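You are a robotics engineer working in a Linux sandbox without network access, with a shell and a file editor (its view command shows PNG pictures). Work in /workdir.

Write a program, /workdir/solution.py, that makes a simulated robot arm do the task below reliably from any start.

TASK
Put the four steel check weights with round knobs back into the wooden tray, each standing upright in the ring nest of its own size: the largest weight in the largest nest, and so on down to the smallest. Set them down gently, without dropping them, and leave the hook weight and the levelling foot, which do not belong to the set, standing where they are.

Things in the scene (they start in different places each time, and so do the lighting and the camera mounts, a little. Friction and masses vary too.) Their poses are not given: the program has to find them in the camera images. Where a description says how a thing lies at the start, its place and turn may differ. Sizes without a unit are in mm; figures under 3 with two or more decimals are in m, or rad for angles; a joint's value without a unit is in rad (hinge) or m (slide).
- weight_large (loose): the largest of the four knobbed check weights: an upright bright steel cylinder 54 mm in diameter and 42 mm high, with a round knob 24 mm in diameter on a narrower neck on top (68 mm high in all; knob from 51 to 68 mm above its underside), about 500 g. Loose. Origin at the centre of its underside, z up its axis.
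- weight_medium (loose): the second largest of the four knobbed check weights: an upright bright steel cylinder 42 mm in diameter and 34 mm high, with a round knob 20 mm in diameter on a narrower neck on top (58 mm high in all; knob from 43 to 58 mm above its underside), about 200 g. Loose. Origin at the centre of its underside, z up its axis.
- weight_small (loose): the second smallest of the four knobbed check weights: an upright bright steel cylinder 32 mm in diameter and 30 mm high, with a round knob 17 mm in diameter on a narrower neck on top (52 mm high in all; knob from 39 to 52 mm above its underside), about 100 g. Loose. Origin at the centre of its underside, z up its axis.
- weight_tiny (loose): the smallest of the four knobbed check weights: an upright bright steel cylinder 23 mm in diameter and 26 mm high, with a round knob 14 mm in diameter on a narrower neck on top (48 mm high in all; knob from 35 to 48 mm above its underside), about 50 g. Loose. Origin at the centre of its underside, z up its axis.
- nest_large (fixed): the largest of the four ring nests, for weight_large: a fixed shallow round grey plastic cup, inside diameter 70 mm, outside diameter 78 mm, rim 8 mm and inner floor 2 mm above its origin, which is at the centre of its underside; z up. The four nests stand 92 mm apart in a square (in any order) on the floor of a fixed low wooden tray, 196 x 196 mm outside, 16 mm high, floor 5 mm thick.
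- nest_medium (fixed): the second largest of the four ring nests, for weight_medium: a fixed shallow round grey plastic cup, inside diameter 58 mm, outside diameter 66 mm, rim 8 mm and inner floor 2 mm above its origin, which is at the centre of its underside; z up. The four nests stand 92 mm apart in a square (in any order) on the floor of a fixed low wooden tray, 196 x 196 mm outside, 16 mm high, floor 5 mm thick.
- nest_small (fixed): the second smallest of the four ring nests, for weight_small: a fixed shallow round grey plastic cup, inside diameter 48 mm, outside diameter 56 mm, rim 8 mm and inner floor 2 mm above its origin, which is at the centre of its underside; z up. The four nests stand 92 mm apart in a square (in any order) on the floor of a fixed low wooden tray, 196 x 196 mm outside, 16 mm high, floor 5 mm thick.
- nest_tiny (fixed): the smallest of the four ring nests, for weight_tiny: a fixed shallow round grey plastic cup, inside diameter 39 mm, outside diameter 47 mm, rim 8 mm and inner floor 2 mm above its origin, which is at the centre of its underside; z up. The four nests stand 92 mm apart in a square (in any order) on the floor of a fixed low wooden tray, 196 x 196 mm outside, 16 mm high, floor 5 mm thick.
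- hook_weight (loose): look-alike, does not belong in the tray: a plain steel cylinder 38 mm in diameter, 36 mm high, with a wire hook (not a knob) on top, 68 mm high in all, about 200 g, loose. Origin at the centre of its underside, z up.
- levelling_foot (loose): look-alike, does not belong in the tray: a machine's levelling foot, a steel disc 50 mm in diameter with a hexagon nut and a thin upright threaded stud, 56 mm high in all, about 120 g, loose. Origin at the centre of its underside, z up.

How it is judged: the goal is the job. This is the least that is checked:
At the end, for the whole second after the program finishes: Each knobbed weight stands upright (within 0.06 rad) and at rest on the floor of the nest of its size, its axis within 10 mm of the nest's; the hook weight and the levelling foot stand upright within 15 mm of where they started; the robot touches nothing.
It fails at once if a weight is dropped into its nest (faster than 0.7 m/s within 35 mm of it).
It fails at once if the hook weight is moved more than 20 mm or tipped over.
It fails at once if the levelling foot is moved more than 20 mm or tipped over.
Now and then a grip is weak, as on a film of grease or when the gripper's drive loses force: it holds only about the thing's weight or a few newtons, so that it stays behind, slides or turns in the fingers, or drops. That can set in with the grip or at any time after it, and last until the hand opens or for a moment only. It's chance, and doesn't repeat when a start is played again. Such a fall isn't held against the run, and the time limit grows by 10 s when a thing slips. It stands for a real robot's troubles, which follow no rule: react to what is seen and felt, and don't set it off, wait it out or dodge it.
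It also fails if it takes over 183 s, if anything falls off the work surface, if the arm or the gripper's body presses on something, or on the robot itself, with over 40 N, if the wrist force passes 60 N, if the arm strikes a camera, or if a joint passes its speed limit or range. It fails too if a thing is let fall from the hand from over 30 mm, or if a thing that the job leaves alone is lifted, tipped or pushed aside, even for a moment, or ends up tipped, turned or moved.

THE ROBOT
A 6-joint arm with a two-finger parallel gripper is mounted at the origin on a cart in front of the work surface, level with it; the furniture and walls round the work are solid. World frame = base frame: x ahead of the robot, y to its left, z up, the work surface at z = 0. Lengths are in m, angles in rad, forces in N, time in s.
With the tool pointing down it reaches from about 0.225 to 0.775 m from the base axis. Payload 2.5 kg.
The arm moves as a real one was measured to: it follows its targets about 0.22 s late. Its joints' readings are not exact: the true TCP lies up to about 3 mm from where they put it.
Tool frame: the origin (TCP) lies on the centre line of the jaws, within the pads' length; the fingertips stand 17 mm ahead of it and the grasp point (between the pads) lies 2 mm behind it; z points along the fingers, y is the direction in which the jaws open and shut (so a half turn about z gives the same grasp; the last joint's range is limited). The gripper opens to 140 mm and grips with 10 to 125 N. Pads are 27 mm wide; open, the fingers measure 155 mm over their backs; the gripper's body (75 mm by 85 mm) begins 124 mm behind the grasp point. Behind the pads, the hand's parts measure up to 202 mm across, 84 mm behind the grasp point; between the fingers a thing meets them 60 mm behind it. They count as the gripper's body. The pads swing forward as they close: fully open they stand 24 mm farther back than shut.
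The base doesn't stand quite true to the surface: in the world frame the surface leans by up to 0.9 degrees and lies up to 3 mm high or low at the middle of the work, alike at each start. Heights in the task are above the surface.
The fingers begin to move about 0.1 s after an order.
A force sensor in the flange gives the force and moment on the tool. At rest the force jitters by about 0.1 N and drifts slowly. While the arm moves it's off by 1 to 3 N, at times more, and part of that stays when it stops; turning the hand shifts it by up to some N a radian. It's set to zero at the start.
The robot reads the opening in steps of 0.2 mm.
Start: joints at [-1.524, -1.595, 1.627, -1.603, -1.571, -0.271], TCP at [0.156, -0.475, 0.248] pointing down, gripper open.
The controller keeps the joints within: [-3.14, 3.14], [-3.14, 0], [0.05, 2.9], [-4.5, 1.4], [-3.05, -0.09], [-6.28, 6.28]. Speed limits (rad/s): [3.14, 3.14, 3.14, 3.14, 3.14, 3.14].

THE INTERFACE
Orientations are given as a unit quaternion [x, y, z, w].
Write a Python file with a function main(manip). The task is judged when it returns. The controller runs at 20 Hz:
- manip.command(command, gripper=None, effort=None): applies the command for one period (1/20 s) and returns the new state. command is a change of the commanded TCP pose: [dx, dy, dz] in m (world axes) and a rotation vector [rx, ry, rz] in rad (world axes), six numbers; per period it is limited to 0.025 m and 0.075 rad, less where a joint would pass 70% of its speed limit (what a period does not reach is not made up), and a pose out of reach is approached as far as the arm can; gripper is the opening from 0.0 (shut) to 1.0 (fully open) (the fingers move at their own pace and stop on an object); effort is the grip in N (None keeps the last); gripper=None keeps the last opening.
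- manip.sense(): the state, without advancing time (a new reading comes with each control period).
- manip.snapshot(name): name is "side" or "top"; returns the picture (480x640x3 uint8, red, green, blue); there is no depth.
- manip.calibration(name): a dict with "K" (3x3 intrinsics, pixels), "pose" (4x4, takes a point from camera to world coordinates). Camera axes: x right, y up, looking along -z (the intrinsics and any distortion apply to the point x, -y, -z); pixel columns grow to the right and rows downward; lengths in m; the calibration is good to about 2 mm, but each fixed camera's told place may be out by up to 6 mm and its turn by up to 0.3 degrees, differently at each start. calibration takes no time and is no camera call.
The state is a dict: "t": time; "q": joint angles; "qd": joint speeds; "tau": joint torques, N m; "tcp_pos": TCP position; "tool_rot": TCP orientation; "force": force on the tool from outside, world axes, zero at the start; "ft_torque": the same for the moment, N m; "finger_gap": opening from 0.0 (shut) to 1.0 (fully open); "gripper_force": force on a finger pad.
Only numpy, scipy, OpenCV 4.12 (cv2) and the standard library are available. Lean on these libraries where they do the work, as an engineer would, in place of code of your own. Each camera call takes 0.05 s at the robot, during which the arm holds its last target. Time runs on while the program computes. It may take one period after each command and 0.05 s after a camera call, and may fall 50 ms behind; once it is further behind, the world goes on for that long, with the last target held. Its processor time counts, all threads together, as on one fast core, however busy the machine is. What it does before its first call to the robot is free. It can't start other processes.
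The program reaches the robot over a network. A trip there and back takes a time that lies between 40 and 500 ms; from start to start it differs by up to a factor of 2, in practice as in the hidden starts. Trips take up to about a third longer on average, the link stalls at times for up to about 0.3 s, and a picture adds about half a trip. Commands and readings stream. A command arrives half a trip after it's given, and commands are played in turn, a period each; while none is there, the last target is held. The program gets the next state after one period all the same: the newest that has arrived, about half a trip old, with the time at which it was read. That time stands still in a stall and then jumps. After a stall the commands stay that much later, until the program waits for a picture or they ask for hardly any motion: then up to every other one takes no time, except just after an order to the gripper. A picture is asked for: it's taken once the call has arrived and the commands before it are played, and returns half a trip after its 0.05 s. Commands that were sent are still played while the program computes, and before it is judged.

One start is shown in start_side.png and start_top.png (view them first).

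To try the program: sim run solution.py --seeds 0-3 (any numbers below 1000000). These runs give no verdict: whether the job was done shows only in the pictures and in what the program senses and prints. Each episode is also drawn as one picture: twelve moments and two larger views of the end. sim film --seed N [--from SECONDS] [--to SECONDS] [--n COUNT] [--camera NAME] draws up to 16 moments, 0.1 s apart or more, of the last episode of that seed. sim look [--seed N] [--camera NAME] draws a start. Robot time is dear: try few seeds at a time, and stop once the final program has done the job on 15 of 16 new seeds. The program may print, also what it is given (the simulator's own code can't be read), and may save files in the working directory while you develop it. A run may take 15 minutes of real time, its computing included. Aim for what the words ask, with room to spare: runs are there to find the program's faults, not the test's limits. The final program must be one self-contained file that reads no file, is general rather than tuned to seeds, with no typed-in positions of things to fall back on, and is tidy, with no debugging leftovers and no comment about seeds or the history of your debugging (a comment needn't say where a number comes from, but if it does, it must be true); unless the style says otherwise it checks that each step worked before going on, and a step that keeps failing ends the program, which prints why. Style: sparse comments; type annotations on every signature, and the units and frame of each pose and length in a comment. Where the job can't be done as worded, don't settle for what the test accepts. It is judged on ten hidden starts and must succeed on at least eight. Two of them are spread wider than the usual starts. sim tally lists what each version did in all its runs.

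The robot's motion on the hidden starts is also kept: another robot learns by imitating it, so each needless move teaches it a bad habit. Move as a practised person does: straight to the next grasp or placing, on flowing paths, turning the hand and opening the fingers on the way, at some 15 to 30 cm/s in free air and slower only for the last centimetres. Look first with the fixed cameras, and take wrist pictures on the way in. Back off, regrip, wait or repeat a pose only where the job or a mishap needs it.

View /workdir/start_side.png

View /workdir/start_top.png

```bash
cd /workdir; ls -la; sim --help; sim run --help; sim look --help; sim film --help; nproc; python3 -c "import numpy,scipy,cv2;print(numpy.__version__,scipy.__version__,cv2.__version__)"
```

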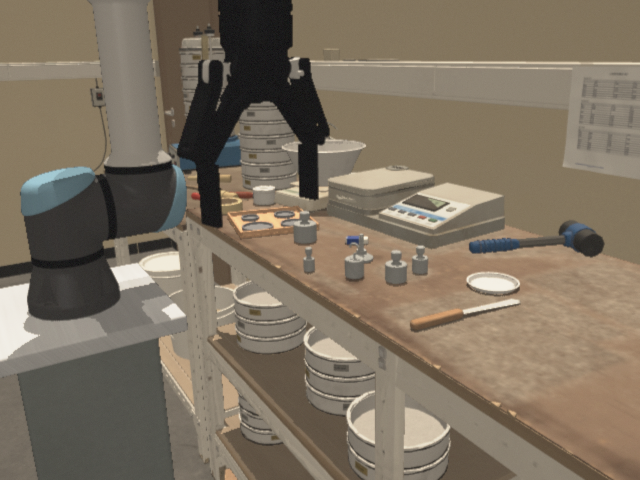

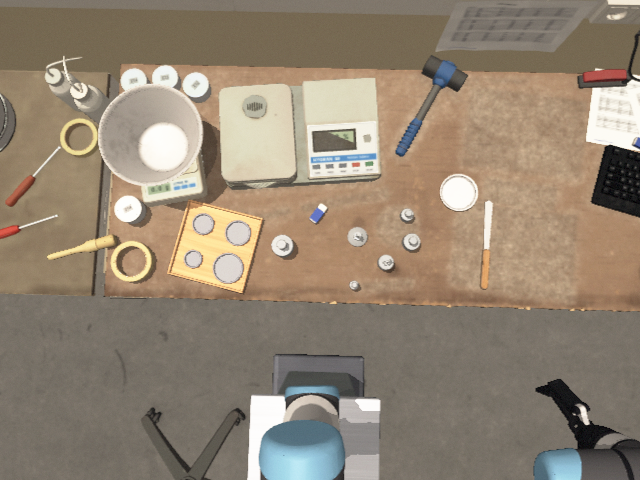

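```text
total 868
drwxr-xr-x  3 agent agent   4096 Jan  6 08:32 .
drwxr-xr-x 23 root  root    4096 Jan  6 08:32 ..
drwxr-xr-x  2 agent agent   4096 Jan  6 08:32 pics
-rw-r--r--  1 agent agent 421635 Jan  1  1970 start_side.png
-rw-r--r--  1 agent agent 454497 Jan  1  1970 start_top.png
usage: sim [-h] {run,look,film,tally} ...

positional arguments:
  {run,look,film,tally}

options:
  -h, --help            show this help message and exit
usage: sim run [-h] [--seeds SEEDS] [--film] program

positional arguments:
  program

options:
  -h, --help     show this help message and exit
  --seeds SEEDS
  --film
usage: sim look [-h] [--seed SEED] [--camera CAMERA]

options:
  -h, --help       show this help message and exit
  --seed SEED
  --camera CAMERA
usage: sim film [-h] [--seed SEED] [--from START] [--to STOP] [--n N]
                [--camera CAMERA]

options:
  -h, --help       show this help message and exit
  --seed SEED
  --from START
  --to STOP
  --n N
  --camera CAMERA
4
2.3.5 1.16.1 4.12.0
```

```bash
cd /workdir; sim look --seed 1; sim look --seed 2 --camera top; ls -la pics; sim tally
```

```text
picture: /workdir/pics/look_1.png
picture: /workdir/pics/look_2.png
total 872
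drwxr-xr-x 2 agent agent   4096 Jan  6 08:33 .
drwxr-xr-x 3 agent agent   4096 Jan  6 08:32 ..
-rw-r--r-- 1 agent agent 418984 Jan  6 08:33 look_1.png
-rw-r--r-- 1 agent agent 458801 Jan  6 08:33 look_2.png
no runs yet
```

View /workdir/pics/look_1.png

View /workdir/pics/look_2.png

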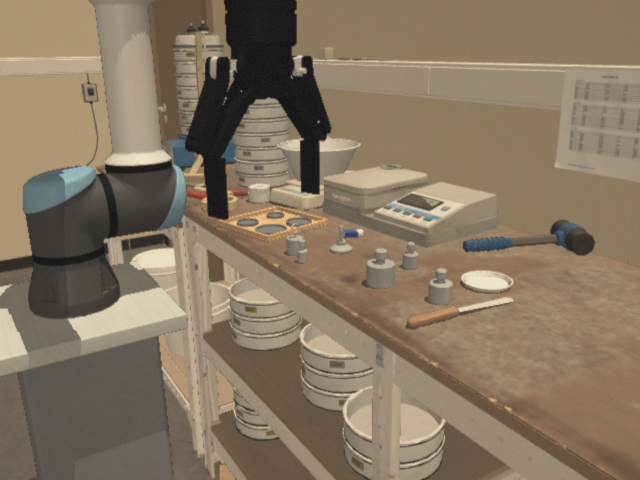

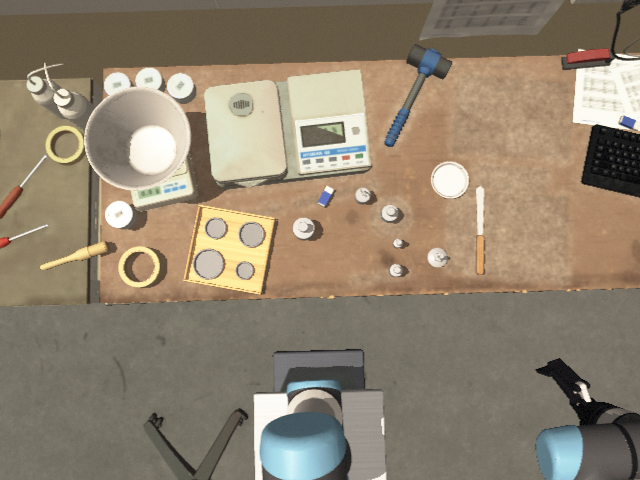

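```bash
cd /workdir; mkdir -p data; cat > cap.py <<'E'
import numpy as np, pickle, os, time
def main(manip):
    s=manip.sense()
    d={'state':s}
    for n in ('top','side'):
        d[n]=manip.snapshot(n); d[n+'_cal']=manip.calibration(n)
        print(n, manip.sense()['t'])
    print(s, d['top_cal'], d['side_cal'])
    pickle.dump(d,open('/workdir/data/cap_%d.pkl'%time.time_ns(),'wb'))
E
sim run cap.py --seeds 0-1; ls data pics
```

```text
seed 0: ran (1.92 s)
  peaks (forces smoothed over 0.04 s; joint_speed as a share of its limit): {'wrist_N': 0.03, 'joint_speed': 0.0}
  printed:
    top 0.2167
    side 0.525
    {'t': 0.0, 'q': array([-1.5243  , -1.5945  ,  1.6272  , -1.6035  , -1.5708  , -0.271308]), 'qd': array([ 3.49863530e-05, -4.31563607e-04, -9.15996197e-04,  1.68192885e-04,
           -1.03959000e-03,  2.88484755e-04]), 'tau': array([-2.40455195e-01, -2.23789424e+01, -2.37154946e+01, -2.65237663e+00,
           -1.80517402e-02,  3.19500709e-03]), 'tcp_pos': array([ 0.15624405, -0.47496969,  0.24819886]), 'tool_rot': array([ 8.10086907e-01, -5.86309819e-01, -2.91342673e-07,  2.58095667e-06]), 'force': array([0., 0., 0.]), 'ft_torque': array([-4.01364811e-05, -5.64733112e-04,  3.41612933e-04]), 'gripper_force': 0.0, 'finger_gap': 0.9997499999999999} {'K': array([[542.40464448,   0.        , 315.86102849],
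           [  0.        , 542.40464448, 238.37212597],
           [  0.        ,   0.        ,   1.        ]]), 'pose': array([[ 0.00266085,  0.99290738, -0.11886067,  0.38982456],
           [-0.99999363,  0.00235899, -0.0026802 ,  0.00449292],
           [-0.0023808 ,  0.11886704,  0.99290733,  1.34534241],
           [ 0.        ,  0.        ,  0.        ,  1.        ]])} {'K': array([[592.98944803,   0.        , 330.35110043],
           [  0.        , 592.98944803, 239.20337377],
           [  0.        ,   0.        ,   1.        ]]), 'pose': array([[ 0.83676923,  0.16248531, -0.52289175, -0.15679393],
           [-0.54725283,  0.21641252, -0.80850477, -1.08160978],
           [-0.01820983,  0.9626859 ,  0.27000788,  0.39533767],
           [ 0.        ,  0.        ,  0.        ,  1.        ]])}
seed 1: ran (1.82 s)
  peaks (forces smoothed over 0.04 s; joint_speed as a share of its limit): {'wrist_N': 0.03, 'joint_speed': 0.0}
  printed:
    top 0.1833
    side 0.4417
    {'t': 0.0, 'q': array([-1.5243  , -1.5945  ,  1.6272  , -1.6035  , -1.5708  , -0.271296]), 'qd': array([-0.00041213, -0.00011638, -0.00082063,  0.00041038,  0.00020459,
            0.00085264]), 'tau': array([-2.38728981e-01, -2.23893808e+01, -2.37115548e+01, -2.65119447e+00,
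           -9.25533717e-03,  7.42375960e-03]), 'tcp_pos': array([ 0.15624405, -0.47496969,  0.24819886]), 'tool_rot': array([ 8.10083389e-01, -5.86314679e-01, -2.91327187e-07,  2.58095841e-06]), 'force': array([0., 0., 0.]), 'ft_torque': array([0.00654558, 0.00436347, 0.00246645]), 'gripper_force': 0.0, 'finger_gap': 0.9997499999999999} {'K': array([[542.40464448,   0.        , 315.86102849],
           [  0.        , 542.40464448, 238.37212597],
           [  0.        ,   0.        ,   1.        ]]), 'pose': array([[-1.92719066e-02,  9.95349747e-01, -9.43794200e-02,
             3.89636502e-01],
           [-9.99814144e-01, -1.91366543e-02,  2.33801834e-03,
            -6.17853563e-03],
           [ 5.21039630e-04,  9.44069371e-02,  9.95533555e-01,
             1.34081167e+00],
           [ 0.00000000e+00,  0.00000000e+00,  0.00000000e+00,
             1.00000000e+00]])} {'K': array([[592.98944803,   0.        , 330.35110043],
           [  0.        , 592.98944803, 239.20337377],
           [  0.        ,   0.        ,   1.        ]]), 'pose': array([[ 0.84176568,  0.16765972, -0.51314789, -0.13939608],
           [-0.53981467,  0.25166433, -0.803284  , -1.07671705],
           [-0.00553735,  0.95318166,  0.30234757,  0.41869978],
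           [ 0.        ,  0.        ,  0.        ,  1.        ]])}
2 run
data:
cap_1799224418522374001.pkl
cap_1799224418884555859.pkl

pics:
look_1.png
look_2.png
```

```bash
cd /workdir; sed -i '/print/d' cap.py; sim run cap.py --seeds 2-23 | tail -2; cat > ld.py <<'E'
import pickle,glob
D=[pickle.load(open(f,'rb')) for f in sorted(glob.glob('/workdir/data/cap_*.pkl'))]
E
python3 -c "
from ld import *;import cv2,numpy as np
print(len(D))
for k in range(2):
  t=[cv2.resize(d['top'][140:330,120:520],None,fx=1.5,fy=1.5,interpolation=cv2.INTER_CUBIC) for d in D[12*k:12*k+12]]
  cv2.imwrite(f'pics/m{k}.png',np.vstack([np.hstack(t[i*3:i*3+3]) for i in range(4)])[...,::-1])
d=D[0]
cv2.imwrite('pics/z.png',np.vstack([cv2.resize(d['top'][180:310,160:440],None,fx=5,fy=5,interpolation=cv2.INTER_NEAREST),cv2.resize(d['side'][185:315,200:480],None,fx=5,fy=5,interpolation=cv2.INTER_NEAREST)])[...,::-1])
"
```

View /workdir/pics/m0.png

View /workdir/pics/m1.png

View /workdir/pics/z.png

```text
  peaks (forces smoothed over 0.04 s; joint_speed as a share of its limit): {'wrist_N': 0.03, 'joint_speed': 0.0}
22 run
24
```

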